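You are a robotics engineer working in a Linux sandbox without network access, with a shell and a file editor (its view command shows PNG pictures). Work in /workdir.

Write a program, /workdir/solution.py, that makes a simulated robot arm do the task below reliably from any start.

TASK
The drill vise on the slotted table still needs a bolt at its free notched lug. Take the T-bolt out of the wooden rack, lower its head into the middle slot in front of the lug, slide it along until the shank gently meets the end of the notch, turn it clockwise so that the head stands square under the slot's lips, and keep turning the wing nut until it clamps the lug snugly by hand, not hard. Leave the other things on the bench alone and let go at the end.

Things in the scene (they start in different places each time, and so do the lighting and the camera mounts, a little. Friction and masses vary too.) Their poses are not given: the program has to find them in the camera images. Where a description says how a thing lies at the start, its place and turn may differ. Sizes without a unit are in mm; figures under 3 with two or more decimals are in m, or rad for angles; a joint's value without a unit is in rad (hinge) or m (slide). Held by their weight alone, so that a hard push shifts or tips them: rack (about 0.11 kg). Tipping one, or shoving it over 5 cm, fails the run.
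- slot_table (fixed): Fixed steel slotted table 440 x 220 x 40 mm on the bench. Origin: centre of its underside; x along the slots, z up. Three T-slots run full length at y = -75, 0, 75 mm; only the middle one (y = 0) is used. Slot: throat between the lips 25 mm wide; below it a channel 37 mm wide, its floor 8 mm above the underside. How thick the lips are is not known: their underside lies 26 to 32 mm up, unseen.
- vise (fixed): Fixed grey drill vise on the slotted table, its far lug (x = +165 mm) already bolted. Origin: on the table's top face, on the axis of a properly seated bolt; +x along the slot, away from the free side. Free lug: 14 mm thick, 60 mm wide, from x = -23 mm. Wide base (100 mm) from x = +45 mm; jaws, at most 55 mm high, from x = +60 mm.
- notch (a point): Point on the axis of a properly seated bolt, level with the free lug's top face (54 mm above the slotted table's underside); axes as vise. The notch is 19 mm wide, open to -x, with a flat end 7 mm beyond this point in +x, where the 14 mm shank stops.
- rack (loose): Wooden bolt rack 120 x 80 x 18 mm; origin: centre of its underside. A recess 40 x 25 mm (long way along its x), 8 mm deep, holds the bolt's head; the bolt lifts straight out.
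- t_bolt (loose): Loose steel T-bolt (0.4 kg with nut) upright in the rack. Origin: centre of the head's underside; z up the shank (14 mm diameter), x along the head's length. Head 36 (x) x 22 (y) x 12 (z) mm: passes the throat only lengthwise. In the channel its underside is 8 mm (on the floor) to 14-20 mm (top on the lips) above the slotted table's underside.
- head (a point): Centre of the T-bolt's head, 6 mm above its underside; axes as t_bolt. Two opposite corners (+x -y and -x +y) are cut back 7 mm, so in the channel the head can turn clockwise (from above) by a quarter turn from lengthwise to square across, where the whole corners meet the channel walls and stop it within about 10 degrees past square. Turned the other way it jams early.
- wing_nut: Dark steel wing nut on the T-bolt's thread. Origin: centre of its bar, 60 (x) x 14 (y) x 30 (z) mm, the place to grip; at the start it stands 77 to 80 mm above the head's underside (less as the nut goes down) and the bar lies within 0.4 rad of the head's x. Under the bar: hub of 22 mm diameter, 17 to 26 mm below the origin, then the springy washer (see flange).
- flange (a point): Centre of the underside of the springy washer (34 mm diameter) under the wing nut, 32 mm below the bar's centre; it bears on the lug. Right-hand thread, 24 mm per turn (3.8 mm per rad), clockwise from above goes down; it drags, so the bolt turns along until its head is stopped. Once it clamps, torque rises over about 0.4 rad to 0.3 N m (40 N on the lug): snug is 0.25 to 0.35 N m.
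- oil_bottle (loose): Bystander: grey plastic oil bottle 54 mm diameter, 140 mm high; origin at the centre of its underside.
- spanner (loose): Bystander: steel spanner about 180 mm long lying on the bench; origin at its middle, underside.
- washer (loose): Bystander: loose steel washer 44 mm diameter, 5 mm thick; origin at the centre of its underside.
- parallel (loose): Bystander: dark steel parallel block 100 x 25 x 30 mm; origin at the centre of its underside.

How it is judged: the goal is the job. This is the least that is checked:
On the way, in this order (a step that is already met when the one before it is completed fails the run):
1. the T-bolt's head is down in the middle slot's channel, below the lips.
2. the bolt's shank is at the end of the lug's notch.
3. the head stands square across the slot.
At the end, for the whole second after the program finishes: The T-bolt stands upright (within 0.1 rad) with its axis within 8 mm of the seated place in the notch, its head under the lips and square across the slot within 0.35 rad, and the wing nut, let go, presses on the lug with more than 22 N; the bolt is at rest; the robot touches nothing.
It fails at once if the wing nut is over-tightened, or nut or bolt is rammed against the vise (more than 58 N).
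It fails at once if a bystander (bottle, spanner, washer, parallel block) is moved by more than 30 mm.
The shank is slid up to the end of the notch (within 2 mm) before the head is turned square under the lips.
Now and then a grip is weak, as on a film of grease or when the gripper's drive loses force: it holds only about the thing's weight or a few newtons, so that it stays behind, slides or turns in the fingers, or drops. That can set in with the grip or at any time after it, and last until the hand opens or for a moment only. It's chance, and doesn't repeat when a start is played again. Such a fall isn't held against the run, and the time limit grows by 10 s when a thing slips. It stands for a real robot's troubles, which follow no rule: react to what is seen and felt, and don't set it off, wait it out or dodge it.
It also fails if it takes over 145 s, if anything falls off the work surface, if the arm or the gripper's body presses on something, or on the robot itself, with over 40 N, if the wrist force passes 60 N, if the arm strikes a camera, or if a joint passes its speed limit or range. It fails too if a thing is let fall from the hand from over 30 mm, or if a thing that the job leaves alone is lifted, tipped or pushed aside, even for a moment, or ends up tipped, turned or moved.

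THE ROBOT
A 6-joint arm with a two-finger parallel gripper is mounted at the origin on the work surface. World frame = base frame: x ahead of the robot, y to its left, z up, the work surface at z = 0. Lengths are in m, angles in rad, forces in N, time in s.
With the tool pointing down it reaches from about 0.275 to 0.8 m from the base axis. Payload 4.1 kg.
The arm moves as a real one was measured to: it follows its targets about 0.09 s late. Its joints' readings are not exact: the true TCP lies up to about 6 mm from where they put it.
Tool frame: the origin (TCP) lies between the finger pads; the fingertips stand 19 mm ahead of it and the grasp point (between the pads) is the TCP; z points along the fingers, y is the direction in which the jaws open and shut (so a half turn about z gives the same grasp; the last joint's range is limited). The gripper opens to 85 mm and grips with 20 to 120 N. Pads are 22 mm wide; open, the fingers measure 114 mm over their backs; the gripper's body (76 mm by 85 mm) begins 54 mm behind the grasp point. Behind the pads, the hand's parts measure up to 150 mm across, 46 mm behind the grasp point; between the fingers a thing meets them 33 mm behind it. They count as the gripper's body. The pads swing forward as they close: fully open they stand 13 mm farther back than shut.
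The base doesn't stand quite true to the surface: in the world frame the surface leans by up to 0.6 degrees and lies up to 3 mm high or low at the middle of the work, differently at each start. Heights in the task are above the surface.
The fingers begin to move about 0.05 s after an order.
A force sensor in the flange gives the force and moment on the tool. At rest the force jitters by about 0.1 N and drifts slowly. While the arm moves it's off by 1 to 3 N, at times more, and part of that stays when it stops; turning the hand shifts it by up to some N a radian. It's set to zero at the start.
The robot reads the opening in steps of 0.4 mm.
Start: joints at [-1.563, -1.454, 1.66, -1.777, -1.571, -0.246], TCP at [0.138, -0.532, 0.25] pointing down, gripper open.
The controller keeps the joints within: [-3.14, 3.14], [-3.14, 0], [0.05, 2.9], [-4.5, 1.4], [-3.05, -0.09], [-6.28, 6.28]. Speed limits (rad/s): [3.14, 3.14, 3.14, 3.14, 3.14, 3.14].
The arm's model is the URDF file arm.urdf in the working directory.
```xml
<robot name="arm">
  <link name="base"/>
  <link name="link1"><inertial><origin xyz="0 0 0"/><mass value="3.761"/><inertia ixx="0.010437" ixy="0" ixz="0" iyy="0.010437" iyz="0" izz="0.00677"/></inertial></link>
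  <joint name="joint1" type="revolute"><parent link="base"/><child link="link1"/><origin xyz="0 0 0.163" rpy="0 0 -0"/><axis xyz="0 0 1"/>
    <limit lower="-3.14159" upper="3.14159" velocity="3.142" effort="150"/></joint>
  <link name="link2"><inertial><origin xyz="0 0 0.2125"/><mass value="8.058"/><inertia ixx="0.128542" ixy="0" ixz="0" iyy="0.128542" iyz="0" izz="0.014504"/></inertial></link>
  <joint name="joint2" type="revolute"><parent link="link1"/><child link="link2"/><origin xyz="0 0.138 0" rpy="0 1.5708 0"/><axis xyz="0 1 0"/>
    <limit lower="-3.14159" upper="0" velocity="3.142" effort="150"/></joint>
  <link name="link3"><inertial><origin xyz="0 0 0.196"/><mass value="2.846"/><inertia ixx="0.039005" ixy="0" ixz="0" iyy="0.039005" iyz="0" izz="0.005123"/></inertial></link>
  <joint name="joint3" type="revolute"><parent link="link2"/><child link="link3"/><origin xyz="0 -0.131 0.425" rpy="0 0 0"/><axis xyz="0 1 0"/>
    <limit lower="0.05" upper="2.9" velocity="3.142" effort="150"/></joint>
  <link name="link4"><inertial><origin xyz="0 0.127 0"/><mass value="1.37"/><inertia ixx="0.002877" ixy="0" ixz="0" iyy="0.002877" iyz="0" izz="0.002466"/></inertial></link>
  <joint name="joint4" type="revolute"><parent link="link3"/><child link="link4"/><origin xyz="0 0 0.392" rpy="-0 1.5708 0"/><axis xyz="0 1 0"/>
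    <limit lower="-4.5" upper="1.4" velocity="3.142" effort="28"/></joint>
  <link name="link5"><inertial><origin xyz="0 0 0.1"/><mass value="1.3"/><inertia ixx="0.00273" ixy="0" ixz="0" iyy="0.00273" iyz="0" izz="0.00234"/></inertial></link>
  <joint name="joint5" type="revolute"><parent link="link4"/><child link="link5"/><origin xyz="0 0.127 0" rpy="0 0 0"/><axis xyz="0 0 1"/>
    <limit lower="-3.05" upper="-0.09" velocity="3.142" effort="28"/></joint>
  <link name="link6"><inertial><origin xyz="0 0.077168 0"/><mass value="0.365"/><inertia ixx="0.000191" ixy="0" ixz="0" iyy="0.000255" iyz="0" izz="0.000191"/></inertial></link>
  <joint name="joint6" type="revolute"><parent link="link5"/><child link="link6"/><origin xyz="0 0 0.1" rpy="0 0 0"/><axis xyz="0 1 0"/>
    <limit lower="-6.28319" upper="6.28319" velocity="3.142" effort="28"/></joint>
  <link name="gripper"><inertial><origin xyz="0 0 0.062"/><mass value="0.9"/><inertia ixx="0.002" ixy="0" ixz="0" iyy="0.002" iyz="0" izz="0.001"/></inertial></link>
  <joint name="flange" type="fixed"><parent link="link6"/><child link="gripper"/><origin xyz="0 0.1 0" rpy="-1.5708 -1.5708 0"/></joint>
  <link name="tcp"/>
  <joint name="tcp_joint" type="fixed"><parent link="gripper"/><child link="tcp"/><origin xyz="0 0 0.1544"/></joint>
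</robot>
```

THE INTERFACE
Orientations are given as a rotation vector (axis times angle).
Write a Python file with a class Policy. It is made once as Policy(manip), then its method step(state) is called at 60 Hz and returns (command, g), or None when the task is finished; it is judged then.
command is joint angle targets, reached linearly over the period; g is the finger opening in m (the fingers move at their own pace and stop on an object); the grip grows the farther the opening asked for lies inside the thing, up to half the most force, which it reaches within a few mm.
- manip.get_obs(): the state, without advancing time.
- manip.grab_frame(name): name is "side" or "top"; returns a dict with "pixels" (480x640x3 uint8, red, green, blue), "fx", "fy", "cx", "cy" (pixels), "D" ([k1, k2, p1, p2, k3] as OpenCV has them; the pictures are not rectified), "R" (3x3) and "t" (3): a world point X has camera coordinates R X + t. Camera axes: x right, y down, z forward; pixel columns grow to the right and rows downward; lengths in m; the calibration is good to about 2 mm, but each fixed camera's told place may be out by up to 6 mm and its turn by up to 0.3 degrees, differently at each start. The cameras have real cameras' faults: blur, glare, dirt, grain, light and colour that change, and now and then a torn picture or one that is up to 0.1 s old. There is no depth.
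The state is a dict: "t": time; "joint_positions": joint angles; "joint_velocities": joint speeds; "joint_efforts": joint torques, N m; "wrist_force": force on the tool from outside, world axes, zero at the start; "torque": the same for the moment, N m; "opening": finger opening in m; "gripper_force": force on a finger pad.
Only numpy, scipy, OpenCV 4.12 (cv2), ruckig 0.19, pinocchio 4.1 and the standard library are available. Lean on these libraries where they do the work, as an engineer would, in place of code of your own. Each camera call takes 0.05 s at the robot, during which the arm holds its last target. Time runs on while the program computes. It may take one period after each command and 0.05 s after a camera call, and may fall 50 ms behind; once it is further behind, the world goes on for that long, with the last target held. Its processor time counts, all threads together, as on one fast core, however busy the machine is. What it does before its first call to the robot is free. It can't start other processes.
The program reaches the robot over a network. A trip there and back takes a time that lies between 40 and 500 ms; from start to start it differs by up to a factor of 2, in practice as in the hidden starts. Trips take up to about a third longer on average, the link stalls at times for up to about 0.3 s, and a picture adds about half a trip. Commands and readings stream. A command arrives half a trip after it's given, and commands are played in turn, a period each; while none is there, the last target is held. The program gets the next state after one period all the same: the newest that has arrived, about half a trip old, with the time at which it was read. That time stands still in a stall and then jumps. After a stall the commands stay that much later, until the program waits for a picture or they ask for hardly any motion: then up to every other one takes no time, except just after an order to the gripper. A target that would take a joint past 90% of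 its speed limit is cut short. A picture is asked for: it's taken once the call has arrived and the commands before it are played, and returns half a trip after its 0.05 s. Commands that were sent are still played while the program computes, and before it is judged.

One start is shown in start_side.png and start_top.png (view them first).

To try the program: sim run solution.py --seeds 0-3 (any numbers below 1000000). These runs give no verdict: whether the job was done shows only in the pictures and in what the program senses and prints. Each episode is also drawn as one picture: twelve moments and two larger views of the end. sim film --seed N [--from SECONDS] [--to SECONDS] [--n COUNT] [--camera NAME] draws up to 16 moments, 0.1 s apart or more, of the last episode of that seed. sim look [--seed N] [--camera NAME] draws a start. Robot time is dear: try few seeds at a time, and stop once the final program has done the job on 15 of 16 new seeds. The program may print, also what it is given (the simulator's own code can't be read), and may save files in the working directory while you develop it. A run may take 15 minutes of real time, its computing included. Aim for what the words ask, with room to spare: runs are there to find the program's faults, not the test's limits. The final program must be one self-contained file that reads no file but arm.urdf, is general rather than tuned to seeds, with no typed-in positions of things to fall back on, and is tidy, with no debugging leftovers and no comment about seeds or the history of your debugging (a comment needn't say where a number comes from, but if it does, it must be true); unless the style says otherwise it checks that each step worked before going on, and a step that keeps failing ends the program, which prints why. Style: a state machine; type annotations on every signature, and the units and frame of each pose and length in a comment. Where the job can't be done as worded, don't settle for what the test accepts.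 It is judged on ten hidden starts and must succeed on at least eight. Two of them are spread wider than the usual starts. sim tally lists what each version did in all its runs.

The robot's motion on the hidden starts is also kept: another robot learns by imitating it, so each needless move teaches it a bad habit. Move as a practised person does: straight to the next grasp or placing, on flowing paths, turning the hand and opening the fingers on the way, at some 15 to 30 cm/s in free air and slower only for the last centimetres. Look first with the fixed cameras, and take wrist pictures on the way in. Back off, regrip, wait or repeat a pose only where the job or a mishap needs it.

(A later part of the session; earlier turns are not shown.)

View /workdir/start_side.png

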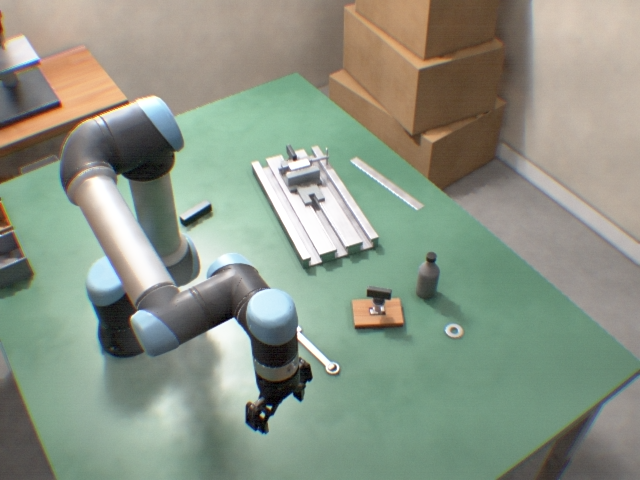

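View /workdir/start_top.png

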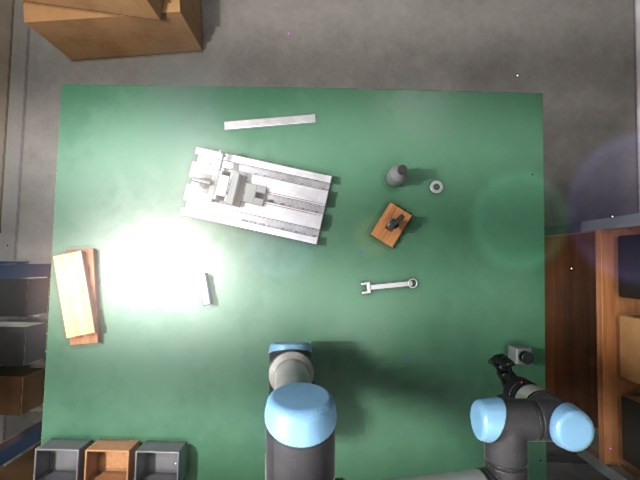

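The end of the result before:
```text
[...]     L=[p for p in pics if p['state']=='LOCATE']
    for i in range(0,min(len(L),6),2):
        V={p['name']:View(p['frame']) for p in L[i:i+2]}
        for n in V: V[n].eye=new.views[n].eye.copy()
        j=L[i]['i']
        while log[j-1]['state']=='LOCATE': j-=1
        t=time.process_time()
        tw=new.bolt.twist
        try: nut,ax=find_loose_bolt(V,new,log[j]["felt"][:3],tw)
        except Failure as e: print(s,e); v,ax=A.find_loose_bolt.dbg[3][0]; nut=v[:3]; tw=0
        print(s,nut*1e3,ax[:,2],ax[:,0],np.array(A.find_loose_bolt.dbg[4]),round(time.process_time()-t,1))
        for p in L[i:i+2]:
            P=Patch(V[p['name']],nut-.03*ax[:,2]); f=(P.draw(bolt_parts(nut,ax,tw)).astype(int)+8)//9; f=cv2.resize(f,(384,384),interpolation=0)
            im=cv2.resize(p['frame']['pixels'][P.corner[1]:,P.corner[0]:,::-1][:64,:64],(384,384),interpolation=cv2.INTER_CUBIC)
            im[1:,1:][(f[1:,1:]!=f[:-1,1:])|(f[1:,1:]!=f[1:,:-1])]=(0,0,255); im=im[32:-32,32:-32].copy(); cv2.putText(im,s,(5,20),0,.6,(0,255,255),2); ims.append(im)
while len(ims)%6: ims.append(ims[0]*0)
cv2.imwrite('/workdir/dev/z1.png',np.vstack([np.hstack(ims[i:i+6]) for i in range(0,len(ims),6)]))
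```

```bash
cd /workdir && sed -n 335,470p dev/a_vision.py
```

```bash
cd /workdir && sed -n 285,412p dev/b_policy.py; ls dev/log; sim tally | tail -30
```

```bash
cd /workdir && python dev/loose.py d17 d18 d19; python - <<'E'
import pickle,cv2,numpy as np
rows=[]
for s in ['d17','d18','d19']:
    log,pics,sc=pickle.load(open(f'dev/log/{s}.pkl','rb'))
    L=[p for p in pics if p['state']=='LOCATE'][:2]
    rows.append(np.hstack([p['frame']['pixels'][...,::-1] for p in L]))
cv2.imwrite('dev/z2.png',np.vstack(rows))
E
```

```text
            self.solver = np.linalg.solve(weighted @ self.layers + 1e-3 * np.eye(len(weighted)), weighted)
            colours = self.solver @ seen
            self.residual = seen - self.layers @ colours
            error = (self.residual ** 2).sum(1, keepdims=True)
            self.scale = float(np.median(error)) + 1e-6
            self.weight = 1 / (1 + error / (2.25 * self.scale))
        self.palette[used, :3], self.tint = colours[:-3], colours[-3:]
        return float(np.sqrt(error).mean() ** 2 / (seen.var(0).sum() + 1e-6))

    def render(self, parts: Sequence[Part]) -> Array:
        """The compared pixels as the parts would make them, in the colours last chosen."""
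        drawn = self.shrunk(self.palette.take(self.draw(parts), axis=0))[self.where]
        return drawn[:, :3] + drawn[:, 3:] * (self.backdrop[self.where] @ self.tint)

    def linearised(self, model: Model, values: Array, steps: Array) -> Array:
        """Weighted change of the pixels for each step in the model's values; in the last column, the residual."""
        self.explain(model(values))
        changes = [(self.render(model(values + step)) - self.render(model(values - step))) / 2
                   for step in np.diag(steps)]
        columns = [change - self.layers @ (self.solver @ change) for change in changes] + [self.residual]
        return np.column_stack([(column * np.sqrt(self.weight / self.scale)).ravel() for column in columns])


def fit_model(patches: Sequence[Patch], model: Model, start: Array, steps: Array) -> tuple[Array, float]:
    """The model's values that explain the patches best (Gauss-Newton), and the share left unexplained."""
    values = np.array(start, float)
    for _ in range(8):
        system = np.vstack([patch.linearised(model, values, steps) for patch in patches])
        move = np.linalg.lstsq(system[:, :-1], system[:, -1], rcond=None)[0]
        values += np.clip(1.3 * move, -1.5, 1.5) * steps
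        if np.abs(move).max() < 0.05:
            break
    return values, float(np.mean([patch.explain(model(values)) for patch in patches]))


# ---------------------------------------------------------------- finding things


@dataclass
class Bolt:
    """The T-bolt standing upright."""

    nut: Array  # pose of the bar's centre, scene frame
    twist: float  # bar's yaw less the head's
    sigma: float = 0.0  # m, by which its place is less sure than it was in the rack


@dataclass
class Scene:
    table: Array  # pose, scene frame, x towards the vise
    seat: Array  # pose of a seated bolt's axis at the bench, scene frame, x towards the vise
    rack: Array  # pose, scene frame
    bottle: Array  # position of its underside, scene frame, m
    bolt: Bolt
    views: dict[str, View]  # the first pictures, their cameras shifted to agree about the table
    side_at_rack: Array  # further shift of the side camera that makes them agree about the bolt, m


class Surveyor:
    """Finds the things on the bench in a top and a side picture."""

    def __init__(self) -> None:
        x, y = ((grid - grid[0, 0] + span / 2) % span - span / 2
                for grid, span in ((PLAN_X, PLAN_X.shape[1] * CELL), (PLAN_Y, PLAN_Y.shape[0] * CELL)))
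        tables, racks = [], []
        for yaw in PLAN_YAWS:
            u = np.abs(x * math.cos(yaw) + y * math.sin(yaw)) / MM
            v = np.abs(y * math.cos(yaw) - x * math.sin(yaw)) / MM
            lines = ((12.5, 0.5), (62.5, 0.5), (87.5, 0.7), (110, 1.5))
            long = sum(weight * np.exp(-(v - at) ** 2 / 32) for at, weight in lines) * (u < 220)
            ends = 2 * np.exp(-(u - 220) ** 2 / 32) * (v < 110)
            beyond = ((np.abs(v - 130) < 10) & (u < 220)) | ((np.abs(u - 244) < 16) & (v < 110))
            tables.append((ends - long + 0.35 * beyond) * np.exp(2j * yaw))
            inside = (u < 60) & (v < 40)
            around = (u < 80) & (v < 60) & ~inside
            racks.append(inside / inside.sum() - 2 * around / around.sum())
        self.table_filters, self.rack_filters = (
            np.conj(fft.fft2(np.array(bank, np.complex64))) for bank in (tables, racks))

    @staticmethod
    def peak(scores: Array) -> Array:
        """Pose (scene frame) of the best score in a yaws x plan stack."""
        turn, row, column = np.unravel_index(np.argmax(scores), scores.shape)
        return np.array([PLAN_X[row, column], PLAN_Y[row, column], 0.0, PLAN_YAWS[turn]])

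    def table_scores(self, view: View) -> Array:
        """How well the picture's edge directions match the table's, for every pose on the plan."""
        gx, gy = gradients(blurred(view.plan(TABLE_TOP), 0.7))
        slope = gx + 1j * gy
        directions = (slope ** 2).sum(2) / ((np.abs(slope) ** 2).sum(2) + (2 * view.grain) ** 2)
        return fft.ifft2(fft.fft2(directions.astype(np.complex64)) * self.table_filters).real

    @staticmethod
    def sharpen(side: View, table: Array) -> Array:
        """Refit the table's pose (scene frame) across the slots to its far edges alone: the near ones glint."""
        away = -math.copysign(1, (side.eye - table[:3]) @ heading(table[3] + math.pi / 2))
        along = np.linspace(-215, 215, 22 * RUN).reshape(-1, RUN)
        runs = np.vstack([np.dstack(np.broadcast_arrays(along, away * y, 40)) for y in (-87.5, 62.5, 110)]) * MM
        left = heading(table[3] + math.pi / 2)
        trials = np.array([table + np.r_[shift * left, turn]
                           for shift in np.arange(-8, 8.1, 0.4) * MM for turn in np.arange(-0.012, 0.013, 0.002)])
        return trials[np.argmax(run_scorer(side, runs)(trials))]

    def find_seat(self, top: View, side: View) -> tuple[Array, Array]:
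        """Poses of the table and the vise (scene frame). Shifts both cameras so that they agree about them."""
        slack = np.ones((9, 9), np.uint8)  # the cameras can disagree by four cells
        guess = self.peak(self.table_scores(top) + [cv2.dilate(layer, slack) for layer in self.table_scores(side)])
        guess = best_pose(edge_scorer(top, TABLE, guess, 8 * MM), guess, 12 * MM)
        tables = [guess, self.sharpen(side, best_pose(edge_scorer(side, TABLE, guess, 8 * MM), guess, 21 * MM))]
        if abs(tables[0][3] - tables[1][3]) > 0.025:
            raise Failure("the cameras don't agree on a slotted table")

        # Along the slots little but the table's ends and the vise shows: fit the two together, either way round.
        slides, places = np.arange(-45, 46), np.arange(-110, 81)  # mm: table from its first fit; vise on the table
        totals, shifts = [], []
        for flip in (0.0, -math.pi):
            scores = []
            for view, table in zip((top, side), tables):
                line = table + [0, 0, 0, flip] + np.outer(np.arange(-155, 156) * MM, [*heading(table[3] + flip), 0])
                ends = edge_scorer(view, TABLE_ENDS, line[155], 4 * MM)(line[slides + 155])
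                vise = edge_scorer(view, VISE, line[155], 4 * MM)(line)
                scores.append(0.5 * ends + vise[places[:, None] + slides + 155])
            totals.append(sum(score.max(1) for score in scores))
            shifts.append([slides[score.argmax(1)] * MM for score in scores])
        flipped, index = np.unravel_index(np.argmax(totals), np.shape(totals))
        if totals[flipped].max() < 1.05 * totals[1 - flipped].max():
            raise Failure("the vise doesn't show on the table")
        from_top, from_side = (table + np.r_[shift[index] * heading(table[3] - flipped * math.pi), -flipped * math.pi]
                               for table, shift in zip(tables, shifts[flipped]))
        if np.linalg.norm((from_side - from_top)[:3]) > 35 * MM:
            raise Failure("the cameras don't agree on the vise")

        level = side.across(from_top[:3])[0]  # the side camera is good across its line of sight, poor along it
        table = from_top + 0.25 * (from_side - from_top)
        table[:3] += 0.15 * level * (level @ (from_side - from_top)[:3])
        top.eye += (table - from_top)[:3]
```

```text
        away = line[:, :2] - self.scene.bottle[:2]
        nearest = int(np.argmin(np.linalg.norm(away, axis=1)))
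        gap = float(np.linalg.norm(away[nearest]))
        detour = []
        if gap < 0.08 and 0 < nearest < len(line) - 1:
            line[nearest, :2] += away[nearest] * (0.1 - gap) / gap
            detour = [Leg(line[nearest], speed, 0.04)]
        return [Leg(line[0], 0.15, 0.025), *detour, Leg(line[-1], speed, 0.01 if over_vise else 0.03)]

    # ------------------------------------------------------------ the job

    def survey(self) -> Steps:
        """Find everything with the fixed cameras."""
        try:
            top, side = (View(self.manip.grab_frame(name)) for name in ("top", "side"))
            self.scene = self.surveyor.survey(top, side, lambda eye, point: self.arm.hides(self.joints, eye, point))
        except Failure as failure:
            print(f"SURVEY: {failure}")
            yield from self.tick()
            return State.SURVEY
        self.bolt = self.scene.bolt
        return State.REACH

    def reach(self) -> Steps:
        """Bring the open fingers down about the bar."""
        self.belief.let_go()
        handy = self.entry_yaw() - 0.7 if self.in_slot(self.bolt.nut[:3]) else (self.hand[3] + self.entry_yaw()) / 2
        yaw = nearest_half_turn(self.bolt.nut[3], handy)
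        grasp = self.belief.hand(self.bolt.nut[:3], yaw)
        self.opening = OPEN
        yield from self.travel(Leg(raised(grasp, 0.07), blend=0.03), Leg(grasp, 0.12))
        return State.GRIP

    def grip(self) -> Steps:
        """Close the fingers, and see where the bolt has ended up in them."""
        yield from self.close_fingers(14 * MM)
        self.belief.loosen(np.diag([0, 0, 0, 50, 0.6, 50]) * MM)
        self.belief.observe(self.hand, heading(self.hand[3]), self.bolt.nut[:3], 1.0 * MM + self.bolt.sigma)
        self.belief.observe(self.hand, UP, self.bolt.nut[:3], 0.3 * MM + self.bolt.sigma)
        if self.bolt is self.scene.bolt:
            self.sight_held_nut(in_rack=True)
            yield from self.tick()
        else:
            yield from self.await_fingers()
        reading = self.readings[-1]
        if not 11 * MM < reading.opening < 16.5 * MM:
            raise Slip("the fingers didn't close on the bar")
        if reading.pad_force < 15:
            print("GRIP: the fingers have no force")
            self.opening = 30 * MM
            yield from self.wait(0.4)
            self.belief.let_go()
            return State.GRIP
        self.holding = True
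        if not self.in_slot(self.bolt.nut[:3]):
            return State.CARRY
        self.lengthwise = self.entry_yaw()
        yield from self.travel(Leg(raised(self.hand, RIDE), 0.03))
        yield from self.catch_up()
        yield from self.take_tare()
        return State.BOTTOM

    def carry(self) -> Steps:
        """Take the bolt to just above the slot, and check it there."""
        self.belief.loosen(np.diag([2.5, 2.5, 1.5, 0.5, 0, 0.3]) * MM)
        hover = self.belief.hand(self.nut_at(ENTRY, TABLE_TOP + HOVER), self.entry_yaw())
        yield from self.travel(*self.way_across(hover), Leg(hover, speed=0.1))
        self.sight_held_nut(in_rack=False)
        yield from self.take_tare()
        return State.INSERT

    def insert(self) -> Steps:
        """Lower the head into the slot's throat, feeling for the throat if it meets a lip."""
        forward = heading(self.scene.seat[3])
        left = np.cross(UP, forward)
        on_lips = self.nut_at(ENTRY, TABLE_TOP)
        entry = self.belief.hand(on_lips, self.hand[3])
        search = ThroatSearch(math.hypot(self.belief.spread(entry[3], left), 0.6 * MM), 0.07 if self.bolt.sigma else 0.02)
        shift, turn = 0.0, 0.0
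        for _ in range(20):
            height, doubt = self.belief.hand(on_lips, entry[3])[2], 2 * self.belief.spread(entry[3], UP) + 0.3 * MM
            above = np.r_[entry[:2] + shift * left[:2], height + doubt + 0.5 * MM, entry[3] + turn, 0, 0]
            yield from self.travel(Leg(np.r_[self.hand[:2], max(self.hand[2], above[2]), self.hand[3:]], speed=0.04,
                                       blend=0.3 * MM), Leg(above, speed=0.04))
            if self.pressed():
                yield from self.catch_up()
            if not (yield from self.lower(height, doubt, 0.02)):
                break
            yield from self.catch_up()
            if not self.pressed():  # it has slid off the lip's edge into the throat
                break
            load = self.load(6)
            lever = (load[3:] @ forward - (SENSOR_TO_TCP + HEAD_DEPTH + 7 * MM) * load[:3] @ left) / load[2]
            print("lip", np.round([shift*1e3, turn, load[2], lever*1e3, (self.felt_hand()[2] - height)*1e3],2))
            self.belief.touch(self.felt_hand(), UP, on_lips - load[2] / GRIP_STIFFNESS * UP, 0.2 * MM)
            search.landed(shift, turn, lever)
            shift, turn = search.best()
        else:
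            raise Failure("the head won't pass the slot's throat")
        self.lengthwise = self.hand[3]
        return State.BOTTOM

    def bottom(self) -> Steps:
        """Go on down until the head meets the channel's floor."""
        forward = heading(self.scene.seat[3])
        left = np.cross(UP, forward)
        along = forward @ (self.belief.nut(self.hand) - self.scene.seat[:3])
        on_floor = self.nut_at(along, CHANNEL_FLOOR)
        if along > -35 * MM:  # over the lug, the flange may land first
            on_floor[2] = max(on_floor[2], LUG_TOP + FLANGE_DROP)
        height, doubt = self.belief.hand(on_floor, self.hand[3])[2], 2 * self.belief.spread(self.hand[3], UP) + 0.3 * MM
        if not ((yield from self.lower(height, doubt, 0.025)) or (yield from self.lower(height - 0.012, 0.012, 0.01))):
            raise Slip("the head didn't meet the channel's floor")
        felt = self.felt_hand()
        print("floor z, left", ((self.belief.nut(felt) - on_floor) @ np.c_[UP,left]*1e3).round(1))
        if felt[2] - height > doubt + 8 * MM:
            raise Slip("the head stopped short of the channel's floor")
        self.belief.touch(felt, UP, on_floor, 0.2 * MM)
        self.belief.touch(felt, left, on_floor, 0.8 * MM)
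        return State.SLIDE

    def slide(self) -> Steps:
        """Lift the head off the floor and slide along until the shank meets the end of the notch."""
        forward = heading(self.scene.seat[3])
        left = np.cross(UP, forward)
        seated = self.nut_at(0.0, CHANNEL_FLOOR + RIDE)
        doubt = 2 * self.belief.spread(self.hand[3], forward) + 1 * MM
        distance = forward @ (seated - self.belief.nut(self.hand))
d17.pkl
d18.pkl
d19.pkl
e1_3.pkl
e1_8.pkl
r0.pkl
r1.pkl
r10.pkl
r11.pkl
r12.pkl
r13.pkl
r14.pkl
r15.pkl
r17.pkl
r18.pkl
r19.pkl
r3.pkl
r4.pkl
r5.pkl
r6.pkl
r7.pkl
r8.pkl
r9.pkl
version 1, dev/capture.py: 4 runs, on seeds 0-3; peak wrist force 0 N, highest fall 0 mm, largest shift of a thing to be left alone 0 mm
version 2, dev/capture.py: 16 runs, on seeds 4-19; peak wrist force 0 N, highest fall 0 mm, largest shift of a thing to be left alone 0 mm
version 3, dev/exp.py: 2 runs, on seeds 3,8; peak wrist force 15 N, highest fall 0 mm, largest shift of a thing to be left alone 0 mm
version 4, dev/logged.py: 4 runs, on seeds 0-1,3,8; peak wrist force 17 N, highest fall 0 mm, largest shift of a thing to be left alone 7 mm
version 5, dev/logged.py: 2 runs, on seeds 4-5; peak wrist force 51 N, highest fall 0 mm, largest shift of a thing to be left alone 1 mm
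version 6, dev/logged.py: 4 runs, on seeds 4-7; peak wrist force 29 N, highest fall 0 mm, largest shift of a thing to be left alone 4 mm
version 7, dev/logged.py: 2 runs, on seeds 3,6; peak wrist force 28 N, highest fall 0 mm, largest shift of a thing to be left alone 0 mm
version 8, dev/logged.py: 3 runs, on seeds 9-11; peak wrist force 49 N, highest fall 0 mm, largest shift of a thing to be left alone 4 mm
version 9, dev/logged.py: 4 runs, on seeds 12-15; peak wrist force 23 N, highest fall 0 mm, largest shift of a thing to be left alone 4 mm
version 10, dev/logged.py: 4 runs, on seeds 16-19; peak wrist force 60 N, highest fall 50 mm, largest shift of a thing to be left alone 6 mm
The program as it stands hasn't run.
```

```text
d17 [637.52 -83.92  57.63] [-0.21  0.55  0.81] [-0.91 -0.42  0.05] [0.65 0.65 0.63 0.61] 3.1
d18 [ 493.94 -185.98   54.72] [0.39 0.69 0.61] [-0.86  0.51 -0.03] [0.49 0.42 0.46 0.41] 3.2
d19 [345.39  33.8   45.46] [ 0.14 -0.91  0.38] [ 0.99  0.12 -0.07] [0.61 0.6  0.4  0.45] 2.9
d19 [268.05  -1.89  98.66] [-0.82  0.53 -0.22] [-0.56 -0.83  0.07] [0.58 0.58 0.59 0.48] 3.5
d19 [349.72  23.73  67.58] [ 0.94 -0.33  0.04] [0.33 0.94 0.02] [0.62 0.59 0.48 0.39] 3.2
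```

View /workdir/dev/z2.png

View /workdir/dev/z1.png

```bash
cd /workdir && sed -n 292,336p dev/a_vision.py
```

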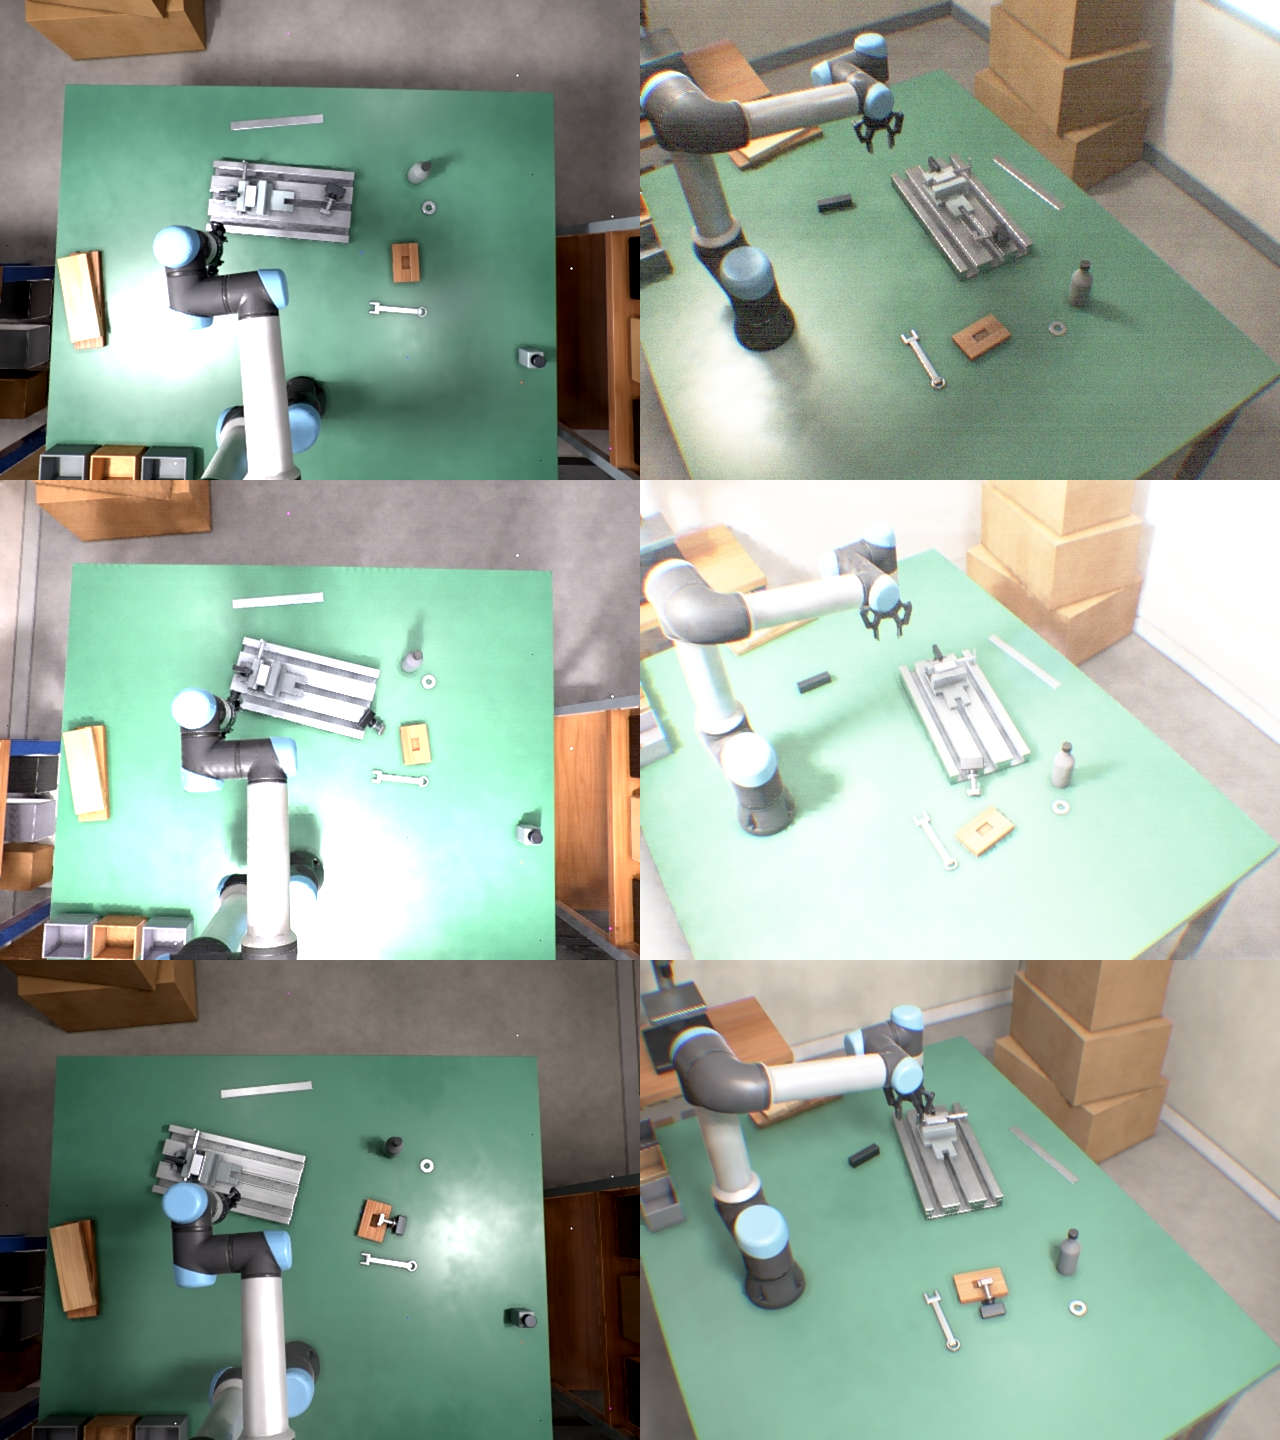

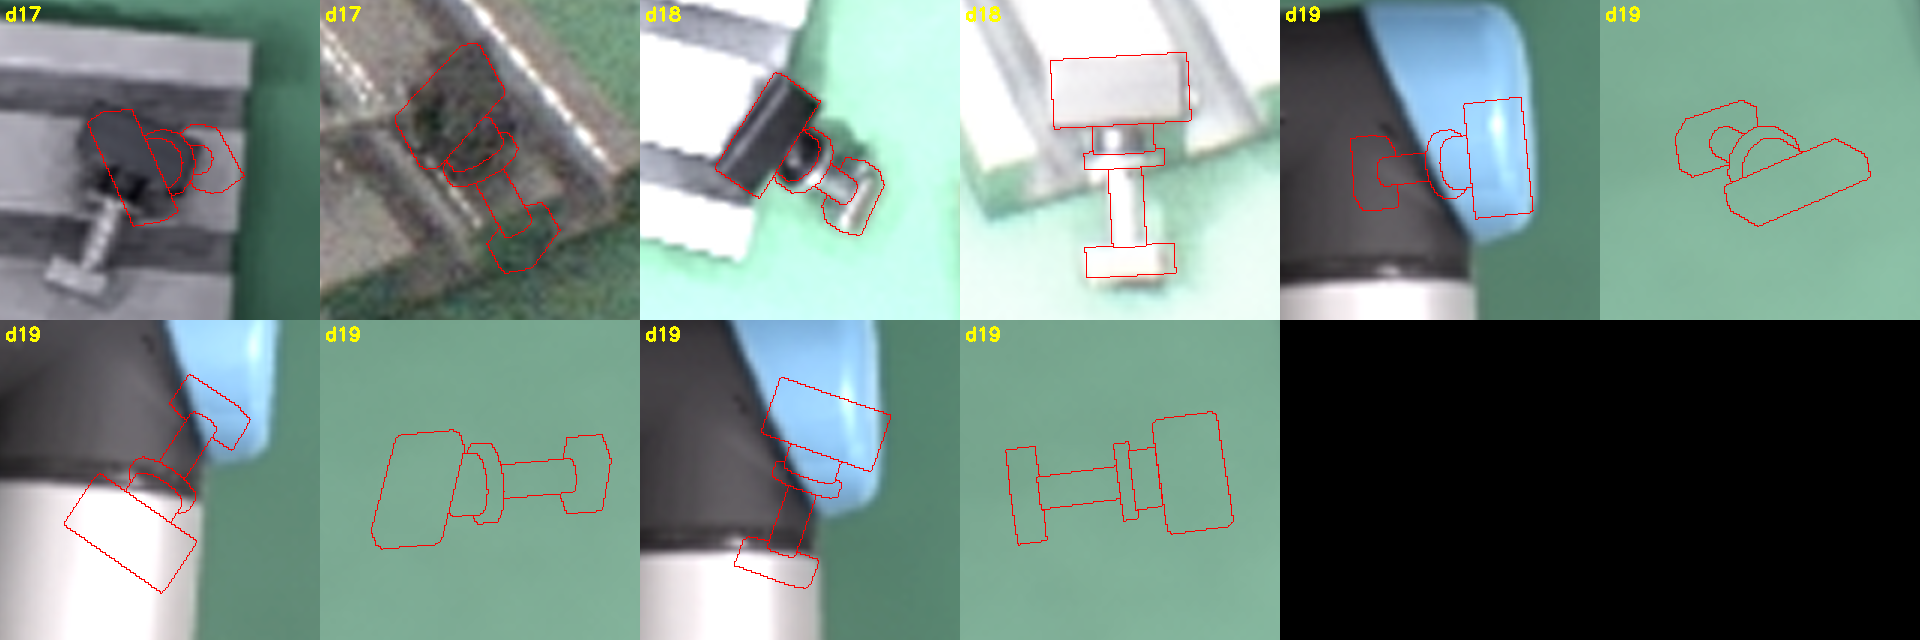

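```text
        self.scale = 1.0

    def draw(self, parts: Sequence[Part]) -> Array:
        """Which face shows at each drawn point (0: none); later parts hide earlier ones."""
        faces = np.zeros((self.SIZE * self.FINE,) * 2, np.uint8)
        for index, (solid, axes, origin) in enumerate(parts):
            pixels = self.view.project(solid.corners @ axes.T + origin) - self.corner
            points = np.round(((pixels + 0.5) * self.FINE - 0.5) * 16).astype(np.int32)
            if solid.black:
                cv2.fillConvexPoly(faces, cv2.convexHull(points), 255, cv2.LINE_8, 4)
                continue
            n, first = solid.sides, 1 + index * self.FACES
            facing = solid.normals @ ((self.view.eye - origin) @ axes) > solid.offsets
            for i in np.flatnonzero(facing[:n]):
                j = (i + 1) % n
                face = first + 1 + int(i if n < self.FACES else i // 3)
                cv2.fillConvexPoly(faces, points[[i, j, n + j, n + i]], face, cv2.LINE_8, 4)
            if facing[n:].any():
                cv2.fillConvexPoly(faces, points[n:] if facing[n] else points[:n], first, cv2.LINE_8, 4)
        return faces

    def shrunk(self, drawing: Array) -> Array:
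        """A drawing as the camera would blur it."""
        small = cv2.resize(drawing.astype(np.float32), (self.SIZE, self.SIZE), interpolation=cv2.INTER_AREA)
        return blurred(small, 0.95)

    def silhouette(self, parts: Sequence[Part]) -> Array:
        return self.shrunk(self.draw(parts) > 0)

    def attend(self, parts: Sequence[Part]) -> None:
        """Compare only the pixels on and about these parts."""
        self.where = ndimage.binary_dilation(self.silhouette(parts) > 0.5, iterations=3)

    def explain(self, parts: Sequence[Part]) -> float:
        """Choose the faces' colours that match the picture best; returns the share of it left unexplained."""
        if self.where.sum() < 50:
            raise Failure("the bolt is out of a camera's view")
        faces, seen = self.draw(parts), self.image[self.where]
        used = np.union1d([0], faces[np.kron(self.where, np.ones((self.FINE,) * 2, bool))])
        shares = [self.shrunk(faces == face)[self.where] for face in used]
        self.layers = np.column_stack([*shares, self.backdrop[self.where] * shares[0][:, None]]).astype(float)
        for round_ in range(3):  # glints and shadows get little weight
            weighted = (self.layers * self.weight if round_ else self.layers).T
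            self.solver = np.linalg.solve(weighted @ self.layers + 1e-3 * np.eye(len(weighted)), weighted)
            colours = self.solver @ seen
```

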